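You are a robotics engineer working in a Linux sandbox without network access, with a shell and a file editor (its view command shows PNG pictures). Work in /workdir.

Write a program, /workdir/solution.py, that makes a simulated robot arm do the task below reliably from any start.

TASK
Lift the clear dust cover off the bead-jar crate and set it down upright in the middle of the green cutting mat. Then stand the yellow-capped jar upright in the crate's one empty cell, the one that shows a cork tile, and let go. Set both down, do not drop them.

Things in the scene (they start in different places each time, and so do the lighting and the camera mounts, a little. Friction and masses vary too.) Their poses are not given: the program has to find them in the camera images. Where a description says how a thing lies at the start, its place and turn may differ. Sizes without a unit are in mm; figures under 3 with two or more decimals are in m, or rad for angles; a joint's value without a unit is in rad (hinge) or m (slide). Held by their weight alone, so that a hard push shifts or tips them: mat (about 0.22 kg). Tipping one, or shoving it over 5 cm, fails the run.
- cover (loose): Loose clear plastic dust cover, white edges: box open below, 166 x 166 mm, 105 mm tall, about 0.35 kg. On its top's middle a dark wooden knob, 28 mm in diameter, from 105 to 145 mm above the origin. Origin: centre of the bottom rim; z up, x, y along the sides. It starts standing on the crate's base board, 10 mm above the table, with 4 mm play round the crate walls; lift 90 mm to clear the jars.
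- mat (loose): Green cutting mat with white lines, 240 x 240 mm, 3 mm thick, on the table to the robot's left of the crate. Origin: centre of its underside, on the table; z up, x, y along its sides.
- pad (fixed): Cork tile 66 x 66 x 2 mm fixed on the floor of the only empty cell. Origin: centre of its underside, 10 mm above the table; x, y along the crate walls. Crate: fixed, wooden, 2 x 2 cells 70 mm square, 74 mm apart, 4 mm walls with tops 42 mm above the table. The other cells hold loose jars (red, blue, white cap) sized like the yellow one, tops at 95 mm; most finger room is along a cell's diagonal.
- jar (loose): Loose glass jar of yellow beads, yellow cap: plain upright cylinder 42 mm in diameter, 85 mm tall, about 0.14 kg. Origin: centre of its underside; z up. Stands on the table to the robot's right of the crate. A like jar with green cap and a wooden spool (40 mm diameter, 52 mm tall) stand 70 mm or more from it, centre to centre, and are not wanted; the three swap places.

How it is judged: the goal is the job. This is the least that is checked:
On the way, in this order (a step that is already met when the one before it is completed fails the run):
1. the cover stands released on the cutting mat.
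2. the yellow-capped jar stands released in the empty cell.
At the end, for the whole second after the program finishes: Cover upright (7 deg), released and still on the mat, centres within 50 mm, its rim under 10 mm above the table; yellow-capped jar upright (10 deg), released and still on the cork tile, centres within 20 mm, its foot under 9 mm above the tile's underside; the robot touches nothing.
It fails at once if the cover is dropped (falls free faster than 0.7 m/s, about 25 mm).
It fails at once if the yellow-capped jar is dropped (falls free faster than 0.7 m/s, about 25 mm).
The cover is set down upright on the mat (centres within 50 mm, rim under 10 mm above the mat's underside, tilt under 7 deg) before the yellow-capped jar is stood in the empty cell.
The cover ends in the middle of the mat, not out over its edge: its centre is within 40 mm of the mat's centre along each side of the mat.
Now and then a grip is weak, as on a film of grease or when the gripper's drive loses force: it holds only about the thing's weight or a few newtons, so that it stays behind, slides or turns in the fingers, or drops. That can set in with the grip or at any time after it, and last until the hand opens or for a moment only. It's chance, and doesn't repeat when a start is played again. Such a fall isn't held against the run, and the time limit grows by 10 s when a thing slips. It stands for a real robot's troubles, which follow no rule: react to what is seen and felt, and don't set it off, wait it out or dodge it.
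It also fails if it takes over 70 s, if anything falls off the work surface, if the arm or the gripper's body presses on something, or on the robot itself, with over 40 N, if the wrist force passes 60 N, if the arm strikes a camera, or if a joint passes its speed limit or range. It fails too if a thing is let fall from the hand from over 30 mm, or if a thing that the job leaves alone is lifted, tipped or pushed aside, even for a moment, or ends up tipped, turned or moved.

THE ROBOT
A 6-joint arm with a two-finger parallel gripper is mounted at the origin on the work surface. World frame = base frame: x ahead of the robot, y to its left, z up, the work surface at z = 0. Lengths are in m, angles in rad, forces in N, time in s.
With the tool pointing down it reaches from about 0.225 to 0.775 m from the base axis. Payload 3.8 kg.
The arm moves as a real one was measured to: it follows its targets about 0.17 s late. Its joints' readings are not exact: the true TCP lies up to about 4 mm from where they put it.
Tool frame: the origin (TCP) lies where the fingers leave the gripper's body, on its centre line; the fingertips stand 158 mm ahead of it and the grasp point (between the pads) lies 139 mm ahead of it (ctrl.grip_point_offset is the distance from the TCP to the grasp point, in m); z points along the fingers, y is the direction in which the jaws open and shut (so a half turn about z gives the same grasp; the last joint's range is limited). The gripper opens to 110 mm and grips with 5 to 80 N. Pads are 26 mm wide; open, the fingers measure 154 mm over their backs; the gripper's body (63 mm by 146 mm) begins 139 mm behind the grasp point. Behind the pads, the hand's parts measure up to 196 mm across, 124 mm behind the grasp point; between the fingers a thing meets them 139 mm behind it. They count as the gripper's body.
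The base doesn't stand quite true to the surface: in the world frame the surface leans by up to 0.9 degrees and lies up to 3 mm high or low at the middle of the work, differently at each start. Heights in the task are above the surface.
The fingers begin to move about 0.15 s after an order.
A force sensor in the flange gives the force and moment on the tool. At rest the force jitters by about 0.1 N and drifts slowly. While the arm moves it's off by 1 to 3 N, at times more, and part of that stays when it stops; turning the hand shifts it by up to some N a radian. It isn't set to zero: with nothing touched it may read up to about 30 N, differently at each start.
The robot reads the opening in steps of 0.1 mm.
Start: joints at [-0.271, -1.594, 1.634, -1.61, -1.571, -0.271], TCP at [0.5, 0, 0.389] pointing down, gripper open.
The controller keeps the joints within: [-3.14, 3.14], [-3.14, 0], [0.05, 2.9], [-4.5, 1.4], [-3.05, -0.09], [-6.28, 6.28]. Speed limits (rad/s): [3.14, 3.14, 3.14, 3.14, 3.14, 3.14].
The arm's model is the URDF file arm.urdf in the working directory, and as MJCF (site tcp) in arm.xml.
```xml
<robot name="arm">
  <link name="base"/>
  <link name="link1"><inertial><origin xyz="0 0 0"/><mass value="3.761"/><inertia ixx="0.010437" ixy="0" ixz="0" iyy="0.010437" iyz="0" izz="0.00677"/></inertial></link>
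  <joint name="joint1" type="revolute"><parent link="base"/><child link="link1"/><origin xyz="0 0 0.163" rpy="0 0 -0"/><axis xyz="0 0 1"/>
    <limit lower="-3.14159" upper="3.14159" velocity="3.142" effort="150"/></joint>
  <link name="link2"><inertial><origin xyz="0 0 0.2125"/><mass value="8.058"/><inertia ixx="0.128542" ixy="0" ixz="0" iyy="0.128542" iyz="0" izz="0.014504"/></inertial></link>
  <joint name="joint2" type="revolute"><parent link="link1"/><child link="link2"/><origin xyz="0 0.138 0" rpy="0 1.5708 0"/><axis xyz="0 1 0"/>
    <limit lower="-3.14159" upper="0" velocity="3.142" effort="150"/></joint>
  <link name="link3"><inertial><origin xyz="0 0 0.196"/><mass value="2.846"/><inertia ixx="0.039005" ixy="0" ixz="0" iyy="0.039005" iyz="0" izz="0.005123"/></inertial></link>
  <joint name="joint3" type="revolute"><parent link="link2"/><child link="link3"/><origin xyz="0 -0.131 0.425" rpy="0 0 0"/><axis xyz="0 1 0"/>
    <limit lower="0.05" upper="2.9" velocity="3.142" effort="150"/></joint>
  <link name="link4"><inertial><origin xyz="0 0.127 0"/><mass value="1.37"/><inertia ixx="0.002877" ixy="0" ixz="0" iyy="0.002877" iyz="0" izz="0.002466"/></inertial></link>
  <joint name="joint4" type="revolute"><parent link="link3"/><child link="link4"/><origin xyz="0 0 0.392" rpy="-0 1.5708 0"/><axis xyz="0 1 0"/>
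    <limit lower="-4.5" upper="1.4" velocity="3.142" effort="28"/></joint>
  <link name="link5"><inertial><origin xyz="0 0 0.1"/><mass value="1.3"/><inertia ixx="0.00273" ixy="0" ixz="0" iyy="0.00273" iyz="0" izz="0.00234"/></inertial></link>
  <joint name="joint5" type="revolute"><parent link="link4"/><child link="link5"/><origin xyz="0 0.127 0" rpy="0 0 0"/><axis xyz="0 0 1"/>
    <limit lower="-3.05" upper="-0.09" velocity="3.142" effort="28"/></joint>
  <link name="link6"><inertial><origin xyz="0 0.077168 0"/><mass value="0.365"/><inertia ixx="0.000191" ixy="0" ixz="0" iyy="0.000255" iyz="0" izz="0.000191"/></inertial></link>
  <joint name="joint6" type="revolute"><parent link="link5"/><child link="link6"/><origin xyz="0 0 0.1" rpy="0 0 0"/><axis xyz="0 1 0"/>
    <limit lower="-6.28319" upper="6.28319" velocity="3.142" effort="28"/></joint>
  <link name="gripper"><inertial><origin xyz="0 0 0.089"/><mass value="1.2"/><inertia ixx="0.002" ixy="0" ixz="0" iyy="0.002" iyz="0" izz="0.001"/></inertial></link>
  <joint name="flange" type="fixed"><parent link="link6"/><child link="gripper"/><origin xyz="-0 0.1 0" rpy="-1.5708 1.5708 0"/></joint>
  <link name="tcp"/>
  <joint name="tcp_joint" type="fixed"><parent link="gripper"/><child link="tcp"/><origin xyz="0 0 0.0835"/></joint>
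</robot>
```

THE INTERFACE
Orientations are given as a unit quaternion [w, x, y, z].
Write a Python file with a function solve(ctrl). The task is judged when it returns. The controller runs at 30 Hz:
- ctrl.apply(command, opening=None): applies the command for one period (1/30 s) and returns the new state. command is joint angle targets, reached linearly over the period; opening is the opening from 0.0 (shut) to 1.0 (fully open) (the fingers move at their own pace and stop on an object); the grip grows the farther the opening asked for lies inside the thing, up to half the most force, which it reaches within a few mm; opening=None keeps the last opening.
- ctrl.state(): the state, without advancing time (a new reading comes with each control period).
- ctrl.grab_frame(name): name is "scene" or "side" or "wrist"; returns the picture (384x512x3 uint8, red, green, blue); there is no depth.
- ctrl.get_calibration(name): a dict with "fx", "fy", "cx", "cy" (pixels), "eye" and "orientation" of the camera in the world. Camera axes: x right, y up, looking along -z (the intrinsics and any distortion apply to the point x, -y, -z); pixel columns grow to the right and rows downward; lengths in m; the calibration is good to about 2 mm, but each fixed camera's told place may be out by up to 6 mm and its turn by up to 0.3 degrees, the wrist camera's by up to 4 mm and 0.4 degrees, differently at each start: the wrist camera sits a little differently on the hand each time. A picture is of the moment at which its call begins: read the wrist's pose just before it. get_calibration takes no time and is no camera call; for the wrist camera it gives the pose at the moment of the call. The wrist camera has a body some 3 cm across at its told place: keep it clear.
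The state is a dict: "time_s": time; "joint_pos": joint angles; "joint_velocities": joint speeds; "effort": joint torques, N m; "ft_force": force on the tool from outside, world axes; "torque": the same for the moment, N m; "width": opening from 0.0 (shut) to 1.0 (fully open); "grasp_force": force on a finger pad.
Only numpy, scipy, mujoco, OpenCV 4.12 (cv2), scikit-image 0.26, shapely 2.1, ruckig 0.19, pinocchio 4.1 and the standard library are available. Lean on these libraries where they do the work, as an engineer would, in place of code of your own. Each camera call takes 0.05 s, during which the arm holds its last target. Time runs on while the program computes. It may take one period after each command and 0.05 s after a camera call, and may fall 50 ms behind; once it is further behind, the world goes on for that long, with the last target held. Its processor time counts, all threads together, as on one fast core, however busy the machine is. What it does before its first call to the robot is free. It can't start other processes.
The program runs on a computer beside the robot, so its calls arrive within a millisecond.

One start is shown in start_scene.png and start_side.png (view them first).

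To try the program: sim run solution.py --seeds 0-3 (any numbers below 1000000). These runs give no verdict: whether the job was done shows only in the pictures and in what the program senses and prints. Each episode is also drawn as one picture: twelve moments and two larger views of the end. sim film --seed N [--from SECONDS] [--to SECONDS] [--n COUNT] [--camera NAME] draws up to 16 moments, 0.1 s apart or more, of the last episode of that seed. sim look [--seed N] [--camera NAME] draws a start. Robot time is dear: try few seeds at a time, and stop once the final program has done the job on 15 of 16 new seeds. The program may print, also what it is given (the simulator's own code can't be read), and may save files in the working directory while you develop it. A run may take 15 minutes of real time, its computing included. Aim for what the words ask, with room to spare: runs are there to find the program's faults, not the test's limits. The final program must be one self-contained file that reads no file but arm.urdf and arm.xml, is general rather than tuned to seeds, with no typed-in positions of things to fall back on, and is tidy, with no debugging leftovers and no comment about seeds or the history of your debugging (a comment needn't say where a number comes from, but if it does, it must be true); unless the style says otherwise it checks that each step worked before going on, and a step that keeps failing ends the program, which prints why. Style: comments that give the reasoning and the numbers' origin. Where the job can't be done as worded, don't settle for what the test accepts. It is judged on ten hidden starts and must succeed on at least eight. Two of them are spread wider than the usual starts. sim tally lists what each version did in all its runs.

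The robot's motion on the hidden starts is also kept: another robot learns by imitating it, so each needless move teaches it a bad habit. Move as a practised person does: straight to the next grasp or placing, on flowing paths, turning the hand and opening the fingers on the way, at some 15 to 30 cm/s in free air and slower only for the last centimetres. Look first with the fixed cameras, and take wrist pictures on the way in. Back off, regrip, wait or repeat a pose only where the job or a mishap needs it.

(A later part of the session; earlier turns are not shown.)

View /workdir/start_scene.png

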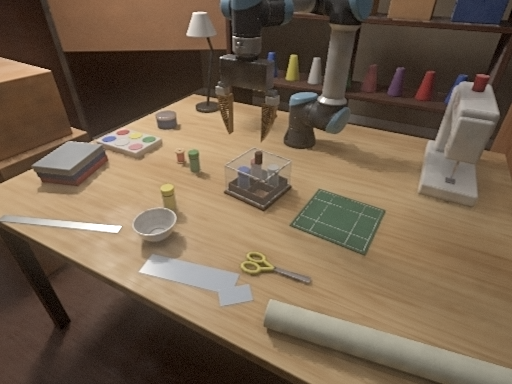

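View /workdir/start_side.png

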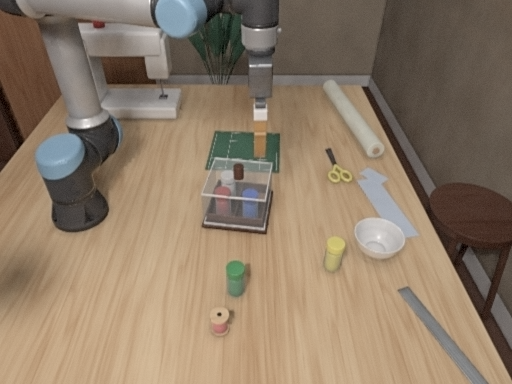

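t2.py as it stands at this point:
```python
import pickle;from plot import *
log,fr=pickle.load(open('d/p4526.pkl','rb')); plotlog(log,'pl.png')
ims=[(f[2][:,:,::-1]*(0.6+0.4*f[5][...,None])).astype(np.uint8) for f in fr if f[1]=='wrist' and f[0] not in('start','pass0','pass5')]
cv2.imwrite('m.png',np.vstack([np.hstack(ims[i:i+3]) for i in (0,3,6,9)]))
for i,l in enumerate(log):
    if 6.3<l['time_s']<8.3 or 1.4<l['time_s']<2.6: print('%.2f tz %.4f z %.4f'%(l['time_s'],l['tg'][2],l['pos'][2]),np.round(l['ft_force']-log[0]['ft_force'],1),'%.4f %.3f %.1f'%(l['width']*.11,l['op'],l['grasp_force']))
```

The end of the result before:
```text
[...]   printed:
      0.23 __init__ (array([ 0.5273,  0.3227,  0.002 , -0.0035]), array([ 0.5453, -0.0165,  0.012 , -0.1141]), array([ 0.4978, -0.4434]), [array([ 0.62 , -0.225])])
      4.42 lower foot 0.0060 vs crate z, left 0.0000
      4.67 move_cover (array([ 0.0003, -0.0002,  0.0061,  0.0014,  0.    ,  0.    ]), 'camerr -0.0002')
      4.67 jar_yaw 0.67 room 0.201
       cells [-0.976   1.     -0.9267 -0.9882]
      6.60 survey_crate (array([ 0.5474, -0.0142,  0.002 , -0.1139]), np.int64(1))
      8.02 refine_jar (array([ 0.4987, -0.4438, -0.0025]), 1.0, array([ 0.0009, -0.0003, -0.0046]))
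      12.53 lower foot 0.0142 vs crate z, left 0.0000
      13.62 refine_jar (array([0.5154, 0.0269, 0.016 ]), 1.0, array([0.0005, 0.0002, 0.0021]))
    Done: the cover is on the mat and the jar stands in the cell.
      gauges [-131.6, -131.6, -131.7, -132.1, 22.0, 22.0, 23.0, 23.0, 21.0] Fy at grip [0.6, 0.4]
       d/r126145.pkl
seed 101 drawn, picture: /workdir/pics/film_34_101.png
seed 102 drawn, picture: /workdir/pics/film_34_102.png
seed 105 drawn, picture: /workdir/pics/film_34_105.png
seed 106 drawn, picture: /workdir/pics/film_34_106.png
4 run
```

```bash
cd /workdir; python -c "
import pickle
import numpy as np
np.set_printoptions(precision=4,suppress=True,linewidth=150)
for k,a,b in ((130390,8.8,12.6),(129614,7.7,9.6)):
  log=pickle.load(open('d/r%d.pkl'%k,'rb'))[0]
  for l in log[::3]:
    if a<l['time_s']<b: print('%.2f tz %.4f'%(l['time_s'],l['tg'][2]),l['pos'],np.round(l['ft_force']-log[0]['ft_force'],1),'%.4f %.3f %.1f'%(l['width']*.11,l['op'],l['grasp_force']))
"; cat src/d_job.py | sed -n '95,520p'
```

```text
8.91 tz 0.0543 [ 0.5221 -0.3181  0.0546] [-1.7  1.6  5.4] 0.0393 0.033 40.0
9.01 tz 0.0553 [ 0.5222 -0.3181  0.0546] [-1.6  1.3  4.8] 0.0393 0.045 40.0
9.11 tz 0.0620 [ 0.5221 -0.318   0.0551] [ 0.2 -0.3 -1.6] 0.0393 0.033 40.0
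9.21 tz 0.0728 [ 0.522  -0.3179  0.0592] [-0.3 -1.1 -1.1] 0.0439 0.033 0.0
9.36 tz 0.0758 [ 0.5222 -0.3181  0.0704] [ 0.1 -0.5 -0.5] 0.0391 0.033 40.0
9.46 tz 0.0758 [ 0.5222 -0.3181  0.074 ] [ 0.1 -0.2 -1.7] 0.0390 0.033 24.7
9.56 tz 0.0757 [ 0.5221 -0.318   0.0751] [ 0.2  0.  -1.7] 0.0394 0.033 19.4
9.66 tz 0.0744 [ 0.5221 -0.318   0.0754] [-0.   0.1 -1.6] 0.0394 0.033 19.4
9.76 tz 0.0728 [ 0.5221 -0.318   0.0748] [ 0.2 -0.2 -1.2] 0.0394 0.033 19.4
9.86 tz 0.0712 [ 0.5221 -0.318   0.0735] [ 0.3 -0.  -1. ] 0.0394 0.033 19.4
9.96 tz 0.0696 [ 0.5221 -0.318   0.072 ] [-0.2  0.2 -1.3] 0.0394 0.033 19.4
10.06 tz 0.0680 [ 0.5221 -0.318   0.0705] [-0.1  0.4 -1.4] 0.0394 0.033 19.4
10.16 tz 0.0664 [ 0.5221 -0.318   0.0689] [ 0.2  0.2 -1.2] 0.0394 0.033 19.4
10.26 tz 0.0648 [ 0.5221 -0.318   0.0673] [ 0.2 -0.  -1.1] 0.0394 0.033 19.4
10.36 tz 0.0632 [ 0.5221 -0.318   0.0657] [-0.3 -0.2 -1.1] 0.0394 0.033 19.4
10.46 tz 0.0616 [ 0.5221 -0.318   0.0641] [ 0.2  0.1 -1. ] 0.0394 0.033 19.4
10.56 tz 0.0600 [ 0.5221 -0.318   0.0625] [ 0.3 -0.2 -0.7] 0.0394 0.033 19.4
10.66 tz 0.0584 [ 0.5222 -0.3181  0.0611] [-0.6  0.1  2.4] 0.0395 0.033 19.4
10.76 tz 0.0568 [ 0.5222 -0.3181  0.0596] [0.5 0.3 2.3] 0.0395 0.033 19.4
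10.86 tz 0.0552 [ 0.5222 -0.3181  0.058 ] [-0.   0.3  2.1] 0.0395 0.033 19.4
10.96 tz 0.0536 [ 0.5222 -0.3181  0.0564] [-0.2  0.3  1.9] 0.0395 0.033 19.4
11.06 tz 0.0520 [ 0.5222 -0.3181  0.0548] [-0.   0.7  2.6] 0.0395 0.033 19.4
11.16 tz 0.0504 [ 0.5222 -0.3181  0.0532] [0.2 0.5 2.7] 0.0395 0.033 19.4
11.26 tz 0.0488 [ 0.5222 -0.3181  0.0516] [-0.2  0.5  2.1] 0.0395 0.033 19.4
11.36 tz 0.0472 [ 0.5222 -0.3181  0.05  ] [-0.3  0.2  2.4] 0.0395 0.033 19.4
11.46 tz 0.0456 [ 0.5222 -0.3181  0.0483] [-0.1  0.6  2.3] 0.0395 0.033 19.4
11.56 tz 0.0443 [ 0.5222 -0.3181  0.0467] [-0.3  0.5  1.9] 0.0395 0.033 19.4
11.66 tz 0.0443 [ 0.5222 -0.3181  0.0454] [-0.   0.5  2.1] 0.0395 0.074 19.4
11.76 tz 0.0443 [ 0.5222 -0.3181  0.0447] [-0.2  0.2  2.2] 0.0395 0.074 19.4
11.86 tz 0.0443 [ 0.5222 -0.3181  0.0444] [-0.   0.2  0.4] 0.0592 0.074 0.0
11.96 tz 0.0465 [ 0.5221 -0.318   0.0444] [ 0.2  0.2 -0.1] 0.0722 0.074 0.0
12.06 tz 0.0516 [ 0.5221 -0.318   0.0457] [-0.4 -0.  -0.5] 0.0738 0.074 0.0
12.16 tz 0.0542 [ 0.5221 -0.318   0.0491] [ 0.4 -0.7 -0. ] 0.0740 0.074 0.0
12.26 tz 0.0543 [ 0.5222 -0.3181  0.0523] [-0.  -0.1  0. ] 0.0740 0.033 0.0
12.36 tz 0.0543 [ 0.5222 -0.3181  0.0537] [-0.1 -0.7 -0.3] 0.0724 0.033 0.0
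12.46 tz 0.0543 [ 0.5222 -0.3181  0.0541] [-0.1 -0.1 -0.3] 0.0438 0.033 0.0
7.75 tz 0.0634 [ 0.6029 -0.2516  0.0639] [-2.  -1.9  0.2] 0.0542 0.033 0.0
7.90 tz 0.0634 [ 0.603  -0.2517  0.0637] [-3.2 -1.3  4.2] 0.0393 0.033 39.9
8.00 tz 0.0644 [ 0.6031 -0.2517  0.0637] [-1.9 -1.9  1.6] 0.0393 0.033 22.1
8.10 tz 0.0668 [ 0.6029 -0.2517  0.064 ] [-2.2 -2.  -0.3] 0.0409 0.033 4.2
8.25 tz 0.0671 [ 0.603  -0.2517  0.0662] [-1.8 -1.9 -0.1] 0.0410 0.033 4.0
8.35 tz 0.0671 [ 0.603  -0.2517  0.0668] [-1.8 -1.9 -0.5] 0.0410 0.033 4.0
8.45 tz 0.0668 [ 0.603  -0.2517  0.067 ] [-1.7 -2.  -0.5] 0.0410 0.033 4.0
8.55 tz 0.0652 [ 0.603  -0.2517  0.0669] [-1.8 -1.9  0.5] 0.0410 0.033 4.0
8.65 tz 0.0636 [ 0.603  -0.2517  0.0659] [-2.3 -2.   0.3] 0.0410 0.033 4.0
8.75 tz 0.0620 [ 0.603  -0.2517  0.0646] [-2.1 -2.1  0.5] 0.0410 0.033 4.0
8.85 tz 0.0604 [ 0.603  -0.2517  0.063 ] [-2.2 -1.6  0.6] 0.0410 0.033 4.0
8.95 tz 0.0588 [ 0.603  -0.2517  0.0615] [-2.1 -1.8  0.8] 0.0410 0.033 4.0
9.05 tz 0.0572 [ 0.603  -0.2517  0.0599] [-2.2 -1.7  0.8] 0.0410 0.033 4.0
9.15 tz 0.0556 [ 0.603  -0.2517  0.0583] [-2.  -1.3  0.9] 0.0410 0.045 4.0
9.25 tz 0.0540 [ 0.603  -0.2517  0.0567] [-2.5 -1.8  0.5] 0.0421 0.045 0.1
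9.35 tz 0.0534 [ 0.603  -0.2517  0.055 ] [-2.5 -1.5 -0.6] 0.0447 0.033 0.0
9.45 tz 0.0534 [ 0.6029 -0.2517  0.054 ] [-2.5 -1.5  0. ] 0.0449 0.074 0.0
9.55 tz 0.0534 [ 0.603  -0.2517  0.0536] [-2.2 -1.7  0.1] 0.0497 0.074 0.0

class Job:
    def __init__(self, arm):
        """Find everything with the fixed cameras and the first wrist picture."""
        self.arm = arm
        fixed, wrist = [arm.look(camera) for camera in FIXED_CAMERAS], arm.look()
        self.cover, share = find_level_cover(fixed, BOARD_TOP)
        if share < 0.3:
            raise Failure("the cover was not found")
        self.refine_cover(wrist)
        self.crate = self.cover - upward(BOARD_TOP)  # good to the cover's play until seen itself
        self.cover_touched, self.cell = False, None
        # Each fixed camera is shifted until it sees the lid where the wrist camera does, which
        # takes out most of its calibration error.
        for view in fixed:
            seen, share = fit([view], LID, self.cover, (X, Y), (0.02, 0.008), slack=1.5)
            if share > 0.4:
                view.eye = view.eye + (self.cover - seen)[:3]
        self.first_views = fixed
        self.mat = find_mat(fixed, wrist, self.crate[Z])

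        right_side = Grid(TABLE.low, (0.80, self.crate[Y] - BOARD_HALF), TABLE.step)
        xy, score = find_standing(fixed, "yellow", self.crate[Z] + JAR_LEVELS, right_side)
        if score < 0.15:
            raise Failure("the yellow-capped jar was not found")
        self.jar = level_pose(xy, self.crate[Z])
        pose, share = fit(fixed, CAP, self.jar, (X, Y), (0.012, 0.005), slack=1.5)
        self.jar = self.jar_start = pose if share > 0.4 else self.jar
        # The spool is low enough to matter only beside the yellow jar, and is often half hidden.
        # A false find costs no more than a turn of the hand, so the threshold is low.
        self.bystanders = []
        for colour, heights, grid, radius, top in (
                ("green", JAR_LEVELS, right_side, JAR_RADIUS, JAR_HEIGHT),
                ("red", THREAD_LEVELS, Grid.around(xy, 0.11, 0.005), SPOOL_RADIUS, SPOOL_HEIGHT)):
            xy, score = find_standing(fixed, colour, self.crate[Z] + heights, grid)
            if score > 0.06:
                self.bystanders.append((Point(xy).buffer(radius), top))

    # ---- moves shared by both loads

    def guard(self):
        if np.linalg.norm(self.arm.push) > BUMP_FORCE:
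            self.arm.halt()
            raise Snag("the hand met something on its way")

    def check_hold(self, load):
        if self.arm.width < load.width - SQUEEZE + 0.002:
            raise Mishap(f"the {load.name} slipped out of the fingers")

    def grip(self, load):
        """Close at the end of the queued motion; the fingers' delay covers the arm's lag."""
        arm = self.arm
        arm.run(arm.end - PERIOD)
        arm.watch, arm.opening = None, load.width - SQUEEZE
        deadline = arm.clock + 0.6
        while arm.state["grasp_force"] < FIRM_GRIP and arm.clock < deadline:
            arm.step()
        self.check_hold(load)
        if arm.width > load.width + 0.005:
            raise Mishap(f"the fingers caught something wider than the {load.name}")
        load.gripped(arm.look_in_hand())
        arm.step()
        # Closing off centre can press the cover against the crate's wall: give way to that.
        side_force = arm.push @ arm.jaw_axis
        if abs(side_force) > 5:
            arm.run(arm.add(np.append(side_force / SIDE_STIFFNESS * arm.jaw_axis, [0, 0, 0]),
                            NUDGE).end)

    def release(self, load):
        arm = self.arm
        arm.watch, arm.opening = None, OPEN
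        deadline = arm.clock + 1.0
        while arm.width < load.width + 0.004:
            if arm.clock > deadline:
                raise Failure("the fingers do not open")
            arm.step()

    def lower(self, load, down, hover):
        """Let the descent run out into a creep, and stop at the first touch."""
        arm = self.arm
        arm.watch = lambda: self.check_hold(load)
        arm.run(down.start)
        # In a weak grip the load slides up instead of pushing back. The creep then ends 10 mm
        # past the touch expected without any slide, which is more than that can be wrong.
        arm.add(upward(-hover - load.slide - 0.010), CREEP, down.end - 0.15)
        while arm.strokes:
            arm.step()
            if arm.push[Z] > (TOUCH_FORCE if arm.clock > down.end + 0.1 else FAST_TOUCH_FORCE):
                arm.halt()

    def carry(self, load, spot, clear_z, rooms, hover):
        """Take the load to `spot` (hand pose, with z that of the surface) and set it down.

        Its underside passes above `clear_z`, except within `rooms` of the start and the end.
        If it slips near the start, this raises Snag; later, going on gets it down sooner.
        """
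        arm, home = self.arm, self.arm.goal
        clear = clear_z + load.drop
        across, down = arm.arc(spot + upward(load.drop + hover), clear + 0.02,
                               (clear, rooms[0]), (clear, rooms[1]))

        def slipping(extra_height):
            if apart(arm.target, home) < 0.03 and arm.clock < down.start:
                raise Snag(f"the {load.name} is slipping")
            print(f"The {load.name} slipped in the fingers; carrying it higher.")
            arm.add(upward(extra_height), LIFT)

        def watch():
            nonlocal hover, felt_weak
            self.check_hold(load)
            self.guard()
            if arm.state["grasp_force"] < FIRM_GRIP and not felt_weak:
                felt_weak = True
                slipping(SLIP)  # as much as the pictures can miss
                hover += SLIP

        def stopped_high():
            return arm.position[Z] - load.drop > spot[Z] + hover + 0.006

        felt_weak = False
        arm.watch = watch
        watch()
        # Pictures tell how far it has slid, from when it is off its place until it descends.
        first, last = across.start + 0.15, down.start + 0.2
        for moment in np.linspace(first, last, 2 + max(int((last - first) / 0.7), 0)):
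            arm.run(moment)
            if slide := load.slid(arm.look_in_hand()):
                slipping(slide)
        self.lower(load, down, hover)
        if stopped_high():
            load.slid(arm.look_in_hand())  # it may only have slid since the last picture
        if stopped_high():
            raise Snag(f"the {load.name} landed on something")

    def put_back(self, load, home, clear_z):
        """Return a load that is still held to where it was gripped, which is known to be free."""
        arm = self.arm
        arm.brake()
        load.slid(arm.look_in_hand())
        arm.watch = lambda: self.check_hold(load)
        height = clear_z + load.drop + 0.01 if apart(arm.target, home) > 0.01 else arm.target[Z]
        hover = min(UNSURE_HOVER, height - home[Z] - load.slide)
        _, down = arm.arc(home + upward(load.slide + hover), height,
                          (height - 0.01, 0.003), (height - 0.01, 0.002))
        self.lower(load, down, hover)

    def transfer(self, load, spot, clear_z, rooms, hover=HOVER):
        """Grip, carry and let go. After a snag, put the load back and grip it afresh, once."""
        arm = self.arm
        for last_try in (False, True):
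            self.grip(load)
            home = arm.goal
            try:
                self.carry(load, spot, clear_z, rooms, hover)
                return self.release(load)
            except Snag as snag:
                print(f"Putting the {load.name} back: {snag}.")
            self.put_back(load, home, clear_z)
            self.release(load)
            if last_try or arm.position[Z] > home[Z] + load.slide + SLIP:
                raise Mishap("it had to be put down")
            arm.steer(home)

    def stand_back(self, over):
        """After a mishap: let go, rise, and move the hand to look down on `over`."""
        arm = self.arm
        arm.brake()
        arm.opening = OPEN
        arm.run(arm.clock + 0.15)
        pose = level_pose(over, LOOK_HEIGHT + 0.04, arm.goal[YAW])
        # Standing 60 mm back puts the spot in the half of the picture that is free of fingers.
        pose[:3] = place(pose, [-0.06, 0, 0])
        pose[:2] *= np.clip(np.hypot(*pose[:2]), 0.30, 0.70) / np.hypot(*pose[:2])
        across, _ = arm.arc(pose, leave=(LOOK_HEIGHT - 0.04, 0.005))
        arm.run(across.start + 0.2)
        arm.opening = FULL_OPENING
        arm.run(arm.end + 0.2)

    def look_round(self):
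        views = [self.arm.look(camera) for camera in FIXED_CAMERAS]
        for view, first in zip(views, self.first_views):
            view.eye = first.eye
        return views + [self.arm.look()]

    # ---- the cover

    def refine_cover(self, view):
        free = (X, Y, Z, YAW) + ((TILT_X, TILT_Y) if lean(self.cover) > 0 else ())
        pose, share = track_lid(view, self.cover, free, max_rise=0.012)
        if share > 0.45:
            self.cover = pose
        return share > 0.45

    def cover_is_placed(self):
        return (apart(self.cover, self.mat) < 0.02 and lean(self.cover) < np.radians(5)
                and abs(self.cover[Z] - self.crate[Z] - MAT_TOP) < 0.012)

    def move_cover(self):
        arm = self.arm
        arm.watch, arm.opening = self.guard, OPEN
        yaw = arm.goal[YAW]  # the knob is round, so the hand need not turn for it
        grasp = coaxial_grasp(self.cover, COVER_GRIP, yaw)
        over_knob = grasp[Z] + KNOB_TOP - COVER_GRIP + TIP_AHEAD + 0.015
        _, down = arm.arc(grasp, enter=(over_knob, 0.005))
        arm.run(down.start + 0.1)
        arm.run_to_within(0.07, grasp)
        if not any(self.refine_cover(arm.look()) for _ in range(2)):
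            raise Mishap("the wrist camera does not see the cover where it should be")
        if not self.cover_touched:
            self.crate, self.cover_touched = self.cover - upward(BOARD_TOP), True
        arm.steer(coaxial_grasp(self.cover, COVER_GRIP, yaw))
        load = HeldCover(self.cover[YAW] - yaw)

        # Square to the mat, it leaves the most room to the mat's edges.
        twist = wrap(self.mat[YAW] - self.cover[YAW], QUARTER)
        placed = level_pose(self.mat, self.crate[Z] + MAT_TOP, self.cover[YAW] + twist)
        crate = square_area(self.crate, BOARD_HALF)
        room = square_area(placed, COVER_HALF).distance(crate) - 0.02
        way = square_area(placed, COVER_HALF).union(square_area(self.cover, COVER_HALF)).convex_hull
        top = CRATE_JAR_TOP if way.distance(crate) < 0.01 else MAT_TOP
        # A leaning cover's lowest corner hangs lower by up to half its diagonal times the lean.
        clear_z = self.crate[Z] + top + 0.008 + 0.12 * lean(self.cover)
        self.transfer(load, level_pose(placed, placed[Z], yaw + twist), clear_z,
                      (0.006, np.clip(room, 0.005, 0.08)))

        placed[Z] = arm.position[Z] - load.drop
        self.cover, share = track_lid(arm.look(), placed, (X, Y, Z, YAW), max_rise=0.04)
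        if share < 0.35 or not self.cover_is_placed():
            raise Mishap("the cover is not seen standing in the middle of the mat")
        # The held knob was midway between the jaws, so any offset seen there is the camera's.
        arm.camera_error = np.clip(load.pose[Y], -0.005, 0.005)

    def recover_cover(self):
        """Find the cover again. Returns whether it already stands where it should."""
        near = self.arm.position
        self.stand_back(near)
        views = self.look_round()
        mat, share = fit(views, MAT, self.mat, (X, Y, YAW), (0.02, 0.012), slack=2.5)
        if share > 0.4:  # the fall may have shifted it
            self.mat = mat
        self.cover = find_fallen_cover(views, near, self.crate[Z])
        if lean(self.cover) > np.radians(50):
            raise Failure("the cover lies on its side, where its knob cannot be gripped")
        if lean(self.cover) < np.radians(3):  # within the search's scatter of level
            self.cover[TILT_X:] = 0
        return self.refine_cover(views[-1]) and self.cover_is_placed()

    # ---- the jar

    def obstacles(self):
        """Outline from above and height of everything the jar and the fingers must avoid."""
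        things = self.bystanders + [(square_area(self.cover, COVER_HALF), KNOB_TOP + MAT_TOP)]
        # The crate's jars are loose, so they are given 4 mm more.
        things += [(Point(centre[:2]).buffer(JAR_RADIUS + 0.004), CRATE_JAR_TOP)
                   for index, centre in enumerate(cells(self.crate))
                   if self.cell is not None and index != self.cell]
        crate = square_area(self.crate, BOARD_HALF)
        if not crate.contains(Point(self.jar[:2])):
            things.append((crate, WALL_TOP))
        return things

    def finger_room(self, pose, length=(-PAD_WIDTH / 2, PAD_WIDTH / 2)):
        """Gap between the fingers, open round the jar, and the nearest obstacle."""
        span = OPEN / 2 + FINGER_THICKNESS
        fingers = footprint(level_pose(pose, 0, pose[YAW]), length, (-span, span))
        return min(fingers.distance(shape) for shape, _ in self.obstacles())

    def cell_yaw(self, yaw):
        """The hand's yaw nearest to `yaw` that puts the fingers on a diagonal of the cell."""
        return yaw + wrap(self.crate[YAW] + QUARTER / 2 - yaw, QUARTER)

    def jar_yaw(self):
        """The yaw with room for the fingers that turns the hand least, there and to the cell."""
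        now = self.arm.goal[YAW]

        def cost(yaw):
            cramped = max(0.022 - self.finger_room(level_pose(self.jar, 0, yaw)), 0)
            return 300 * cramped + abs(yaw - now) + 1.2 * abs(self.cell_yaw(yaw) - yaw)

        return min(self.cell_yaw(now) + np.radians(np.arange(-90, 91, 7.5)), key=cost)

    def survey_crate(self, views):
        pose, share = fit(views, BOARD, self.crate, (X, Y, YAW), (0.008, 0.004), slack=1.5)
        if share > 0.3:
            self.crate = pose
            self.cell = empty_cell(views, pose)

    def clear_height(self, start, end):
        """Height that the jar's foot must clear on the straight way between two places."""
        way = LineString([start[:2], end[:2]]).buffer(JAR_RADIUS + 0.018)
        tops = [top for shape, top in self.obstacles() if way.intersects(shape)]
        return max(self.crate[Z], self.jar[Z]) + max(tops + [WALL_TOP]) + 0.010

    def reach_for_jar(self):
        """Go to the jar, looking at the uncovered crate in passing and at the jar on the way in."""
        arm = self.arm
        here = arm.goal
        arm.watch, arm.opening = self.guard, OPEN
        yaw = self.jar_yaw()
        grasp = coaxial_grasp(self.jar, JAR_GRIP, yaw)
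        over_knob = self.cover[Z] + KNOB_TOP + TIP_AHEAD + 0.010
        # Being nearly in line 100 mm above the cap leaves time to act on a picture from there.
        in_line = (self.jar[Z] + JAR_HEIGHT + 0.10, 0.015)
        across, down = arm.arc(grasp, LOOK_HEIGHT - 0.02, (over_knob, 0.010), in_line)
        if self.cell is None:
            abreast = LineString([here[:2], grasp[:2]]).project(Point(self.crate[:2]))
            views = []
            for ahead in (-0.02, 0.08):  # the arm lags its target by some 45 mm
                arm.run(min(across.start + across.time_to_cover(abreast + ahead), down.start - 0.3))
                views.append(arm.look())
            arm.step()
            self.survey_crate(views)
            if self.cell is None:
                raise Mishap("the empty cell was not made out")
        if lean(self.jar) > 0:  # a leaning jar has just been located from close by
            arm.add(upward(0.04), LIFT, down.start)
            arm.add(upward(-0.04), WARY, down.end - 0.15)
            return
        # The cap comes into view between the fingers in the last 25 mm of the way across.
        arm.run_to_within(0.025, grasp)
        for _ in range(2):
            pose, share = refine_jar(arm.look(), self.jar)
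            if share > 0.55 and abs(pose[Z] - self.jar[Z]) < 0.015:
                # The cap's size gives its height to some 4 mm, about as well as it was known.
                self.jar = pose + upward((self.jar[Z] - pose[Z]) / 2)
                arm.steer(coaxial_grasp(self.jar, JAR_GRIP, yaw))
                return
        raise Mishap("the wrist camera does not see the jar where it should be")

    def jar_is_placed(self, view):
        # Standing on the tile, the jar is within 14 mm of the cell's centre along each wall.
        centre = cells(self.crate)[self.cell]
        pose, share = refine_jar(view, level_pose(centre, centre[Z]))
        offset = (pose[:3] - centre) @ turn(self.crate)
        return share > 0.5 and np.hypot(*offset[:2]) < 0.016 and abs(offset[Z]) < 0.015

    def move_jar(self):
        arm = self.arm
        if lean(self.jar) > np.radians(55):
            self.stand_jar_up()
        self.reach_for_jar()
        centre = cells(self.crate)[self.cell]
        self.transfer(HeldJar(), level_pose(centre, centre[Z], self.cell_yaw(arm.goal[YAW])),
                      self.clear_height(self.jar, centre) + 0.06 * lean(self.jar), (0.008, 0.004))
        arm.add(upward(0.09), LIFT)  # the fingertips end 45 mm above the caps
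        arm.run()
        if not self.jar_is_placed(arm.look()):
            raise Mishap("the jar is not seen standing in the cell")

    def stand_jar_up(self):
        """Pick up a lying jar and stand it on the table.

        The quarter turn is shared: the hand leans 35 degrees towards the cap to grip, and 55
        the other way to set down, where its heading can be chosen to suit the arm.
        """
        arm, jar = self.arm, self.jar
        hinge = jar[TILT_X:] / lean(jar)  # the jar's axis is the vertical, turned about this
        yaw = wrap(np.arctan2(hinge[1], hinge[0]) - QUARTER, np.pi)
        set_down_lean = np.radians(55)
        # 7 mm above the jar's axis, the leaning fingertips keep 5 mm off what it lies on.
        grasp = np.concatenate([place(jar, JAR_GRIP * UP) + 0.007 * UP, [yaw],
                                hinge * (lean(jar) - set_down_lean)])
        arm.watch, arm.opening = self.guard, OPEN
        _, down = arm.arc(grasp + upward(0.03), enter=(grasp[Z] + 0.10, 0.005))
        arm.add(upward(-0.03), WARY, down.end - 0.15)

        side = np.sign(hinge @ [-np.sin(yaw), np.cos(yaw)])  # is the hinge the hand's +y or -y?

        def spot(xy, heading):
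            jaw = side * np.array([-np.sin(heading), np.cos(heading)])
            return np.concatenate([xy[:2], [self.crate[Z], heading], -set_down_lean * jaw])

        def cost(pose):
            wrist = np.hypot(*place(pose, 0.32 * UP)[:2])  # 0.32 m from grasp point to wrist
            under_hand = sorted((0.03 * side, -0.16 * side))
            cramped = max(0.025 - self.finger_room(pose, under_hand), 0)
            return (300 * cramped + 30 * max(abs(wrist - 0.55) - 0.12, 0)
                    + abs(pose[YAW] - yaw) + 2 * apart(pose, grasp))

        best = min((spot(xy, heading) for xy in (grasp, self.jar_start)
                    for heading in np.radians(np.arange(-165, 166, 15))), key=cost)
        self.transfer(LyingJar(), best, self.crate[Z] + CRATE_JAR_TOP + 0.02, (0.005, 0.005),
                      UNSURE_HOVER)
        self.jar = level_pose(best, arm.position[Z] - JAR_GRIP)
        self.stand_back(self.jar)

    def recover_jar(self):
        """Find the jar again, once it is still. Returns whether it already stands in the cell."""
        if self.cell is None:
            self.stand_back(self.crate)
            self.survey_crate([self.arm.look()])
            return False
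        near = self.arm.position
        self.stand_back(near)
        last = None
        for _ in range(6):
            views = self.look_round()
            for view, first in zip(views, self.first_views):
                view.clear = 1 - yellow_clutter(first, self.jar_start)
            if self.jar_is_placed(views[-1]):
                return True
            pose, score = find_fallen_jar(views, near, self.crate[Z], 0.25 if last is None else 0.1)
            if score < 0.2:
                last = None
                continue
            near = place(pose, JAR_HEIGHT / 2 * UP)
            if last is not None and apart(near, last) < 0.006:
                self.jar = pose
                # Below its tipping angle of 26 degrees a jar rights itself, so it is upright.
                if lean(pose) < np.radians(22):
                    self.jar = level_pose(near, near[Z] - JAR_HEIGHT / 2)
                return False
            if apart(near, self.arm.position) > 0.12:
                self.stand_back(near)
            else:
                self.arm.run(self.arm.clock + 0.3)  # long enough to tell if it rolls
            last = near
        raise Failure("the jar was not found lying still after it slipped")


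def persist(name, step, recover):
    """Do a step; after each mishap find the thing again and retry."""
    for _ in range(ATTEMPTS):
        try:
            return step()
        except Mishap as mishap:
```

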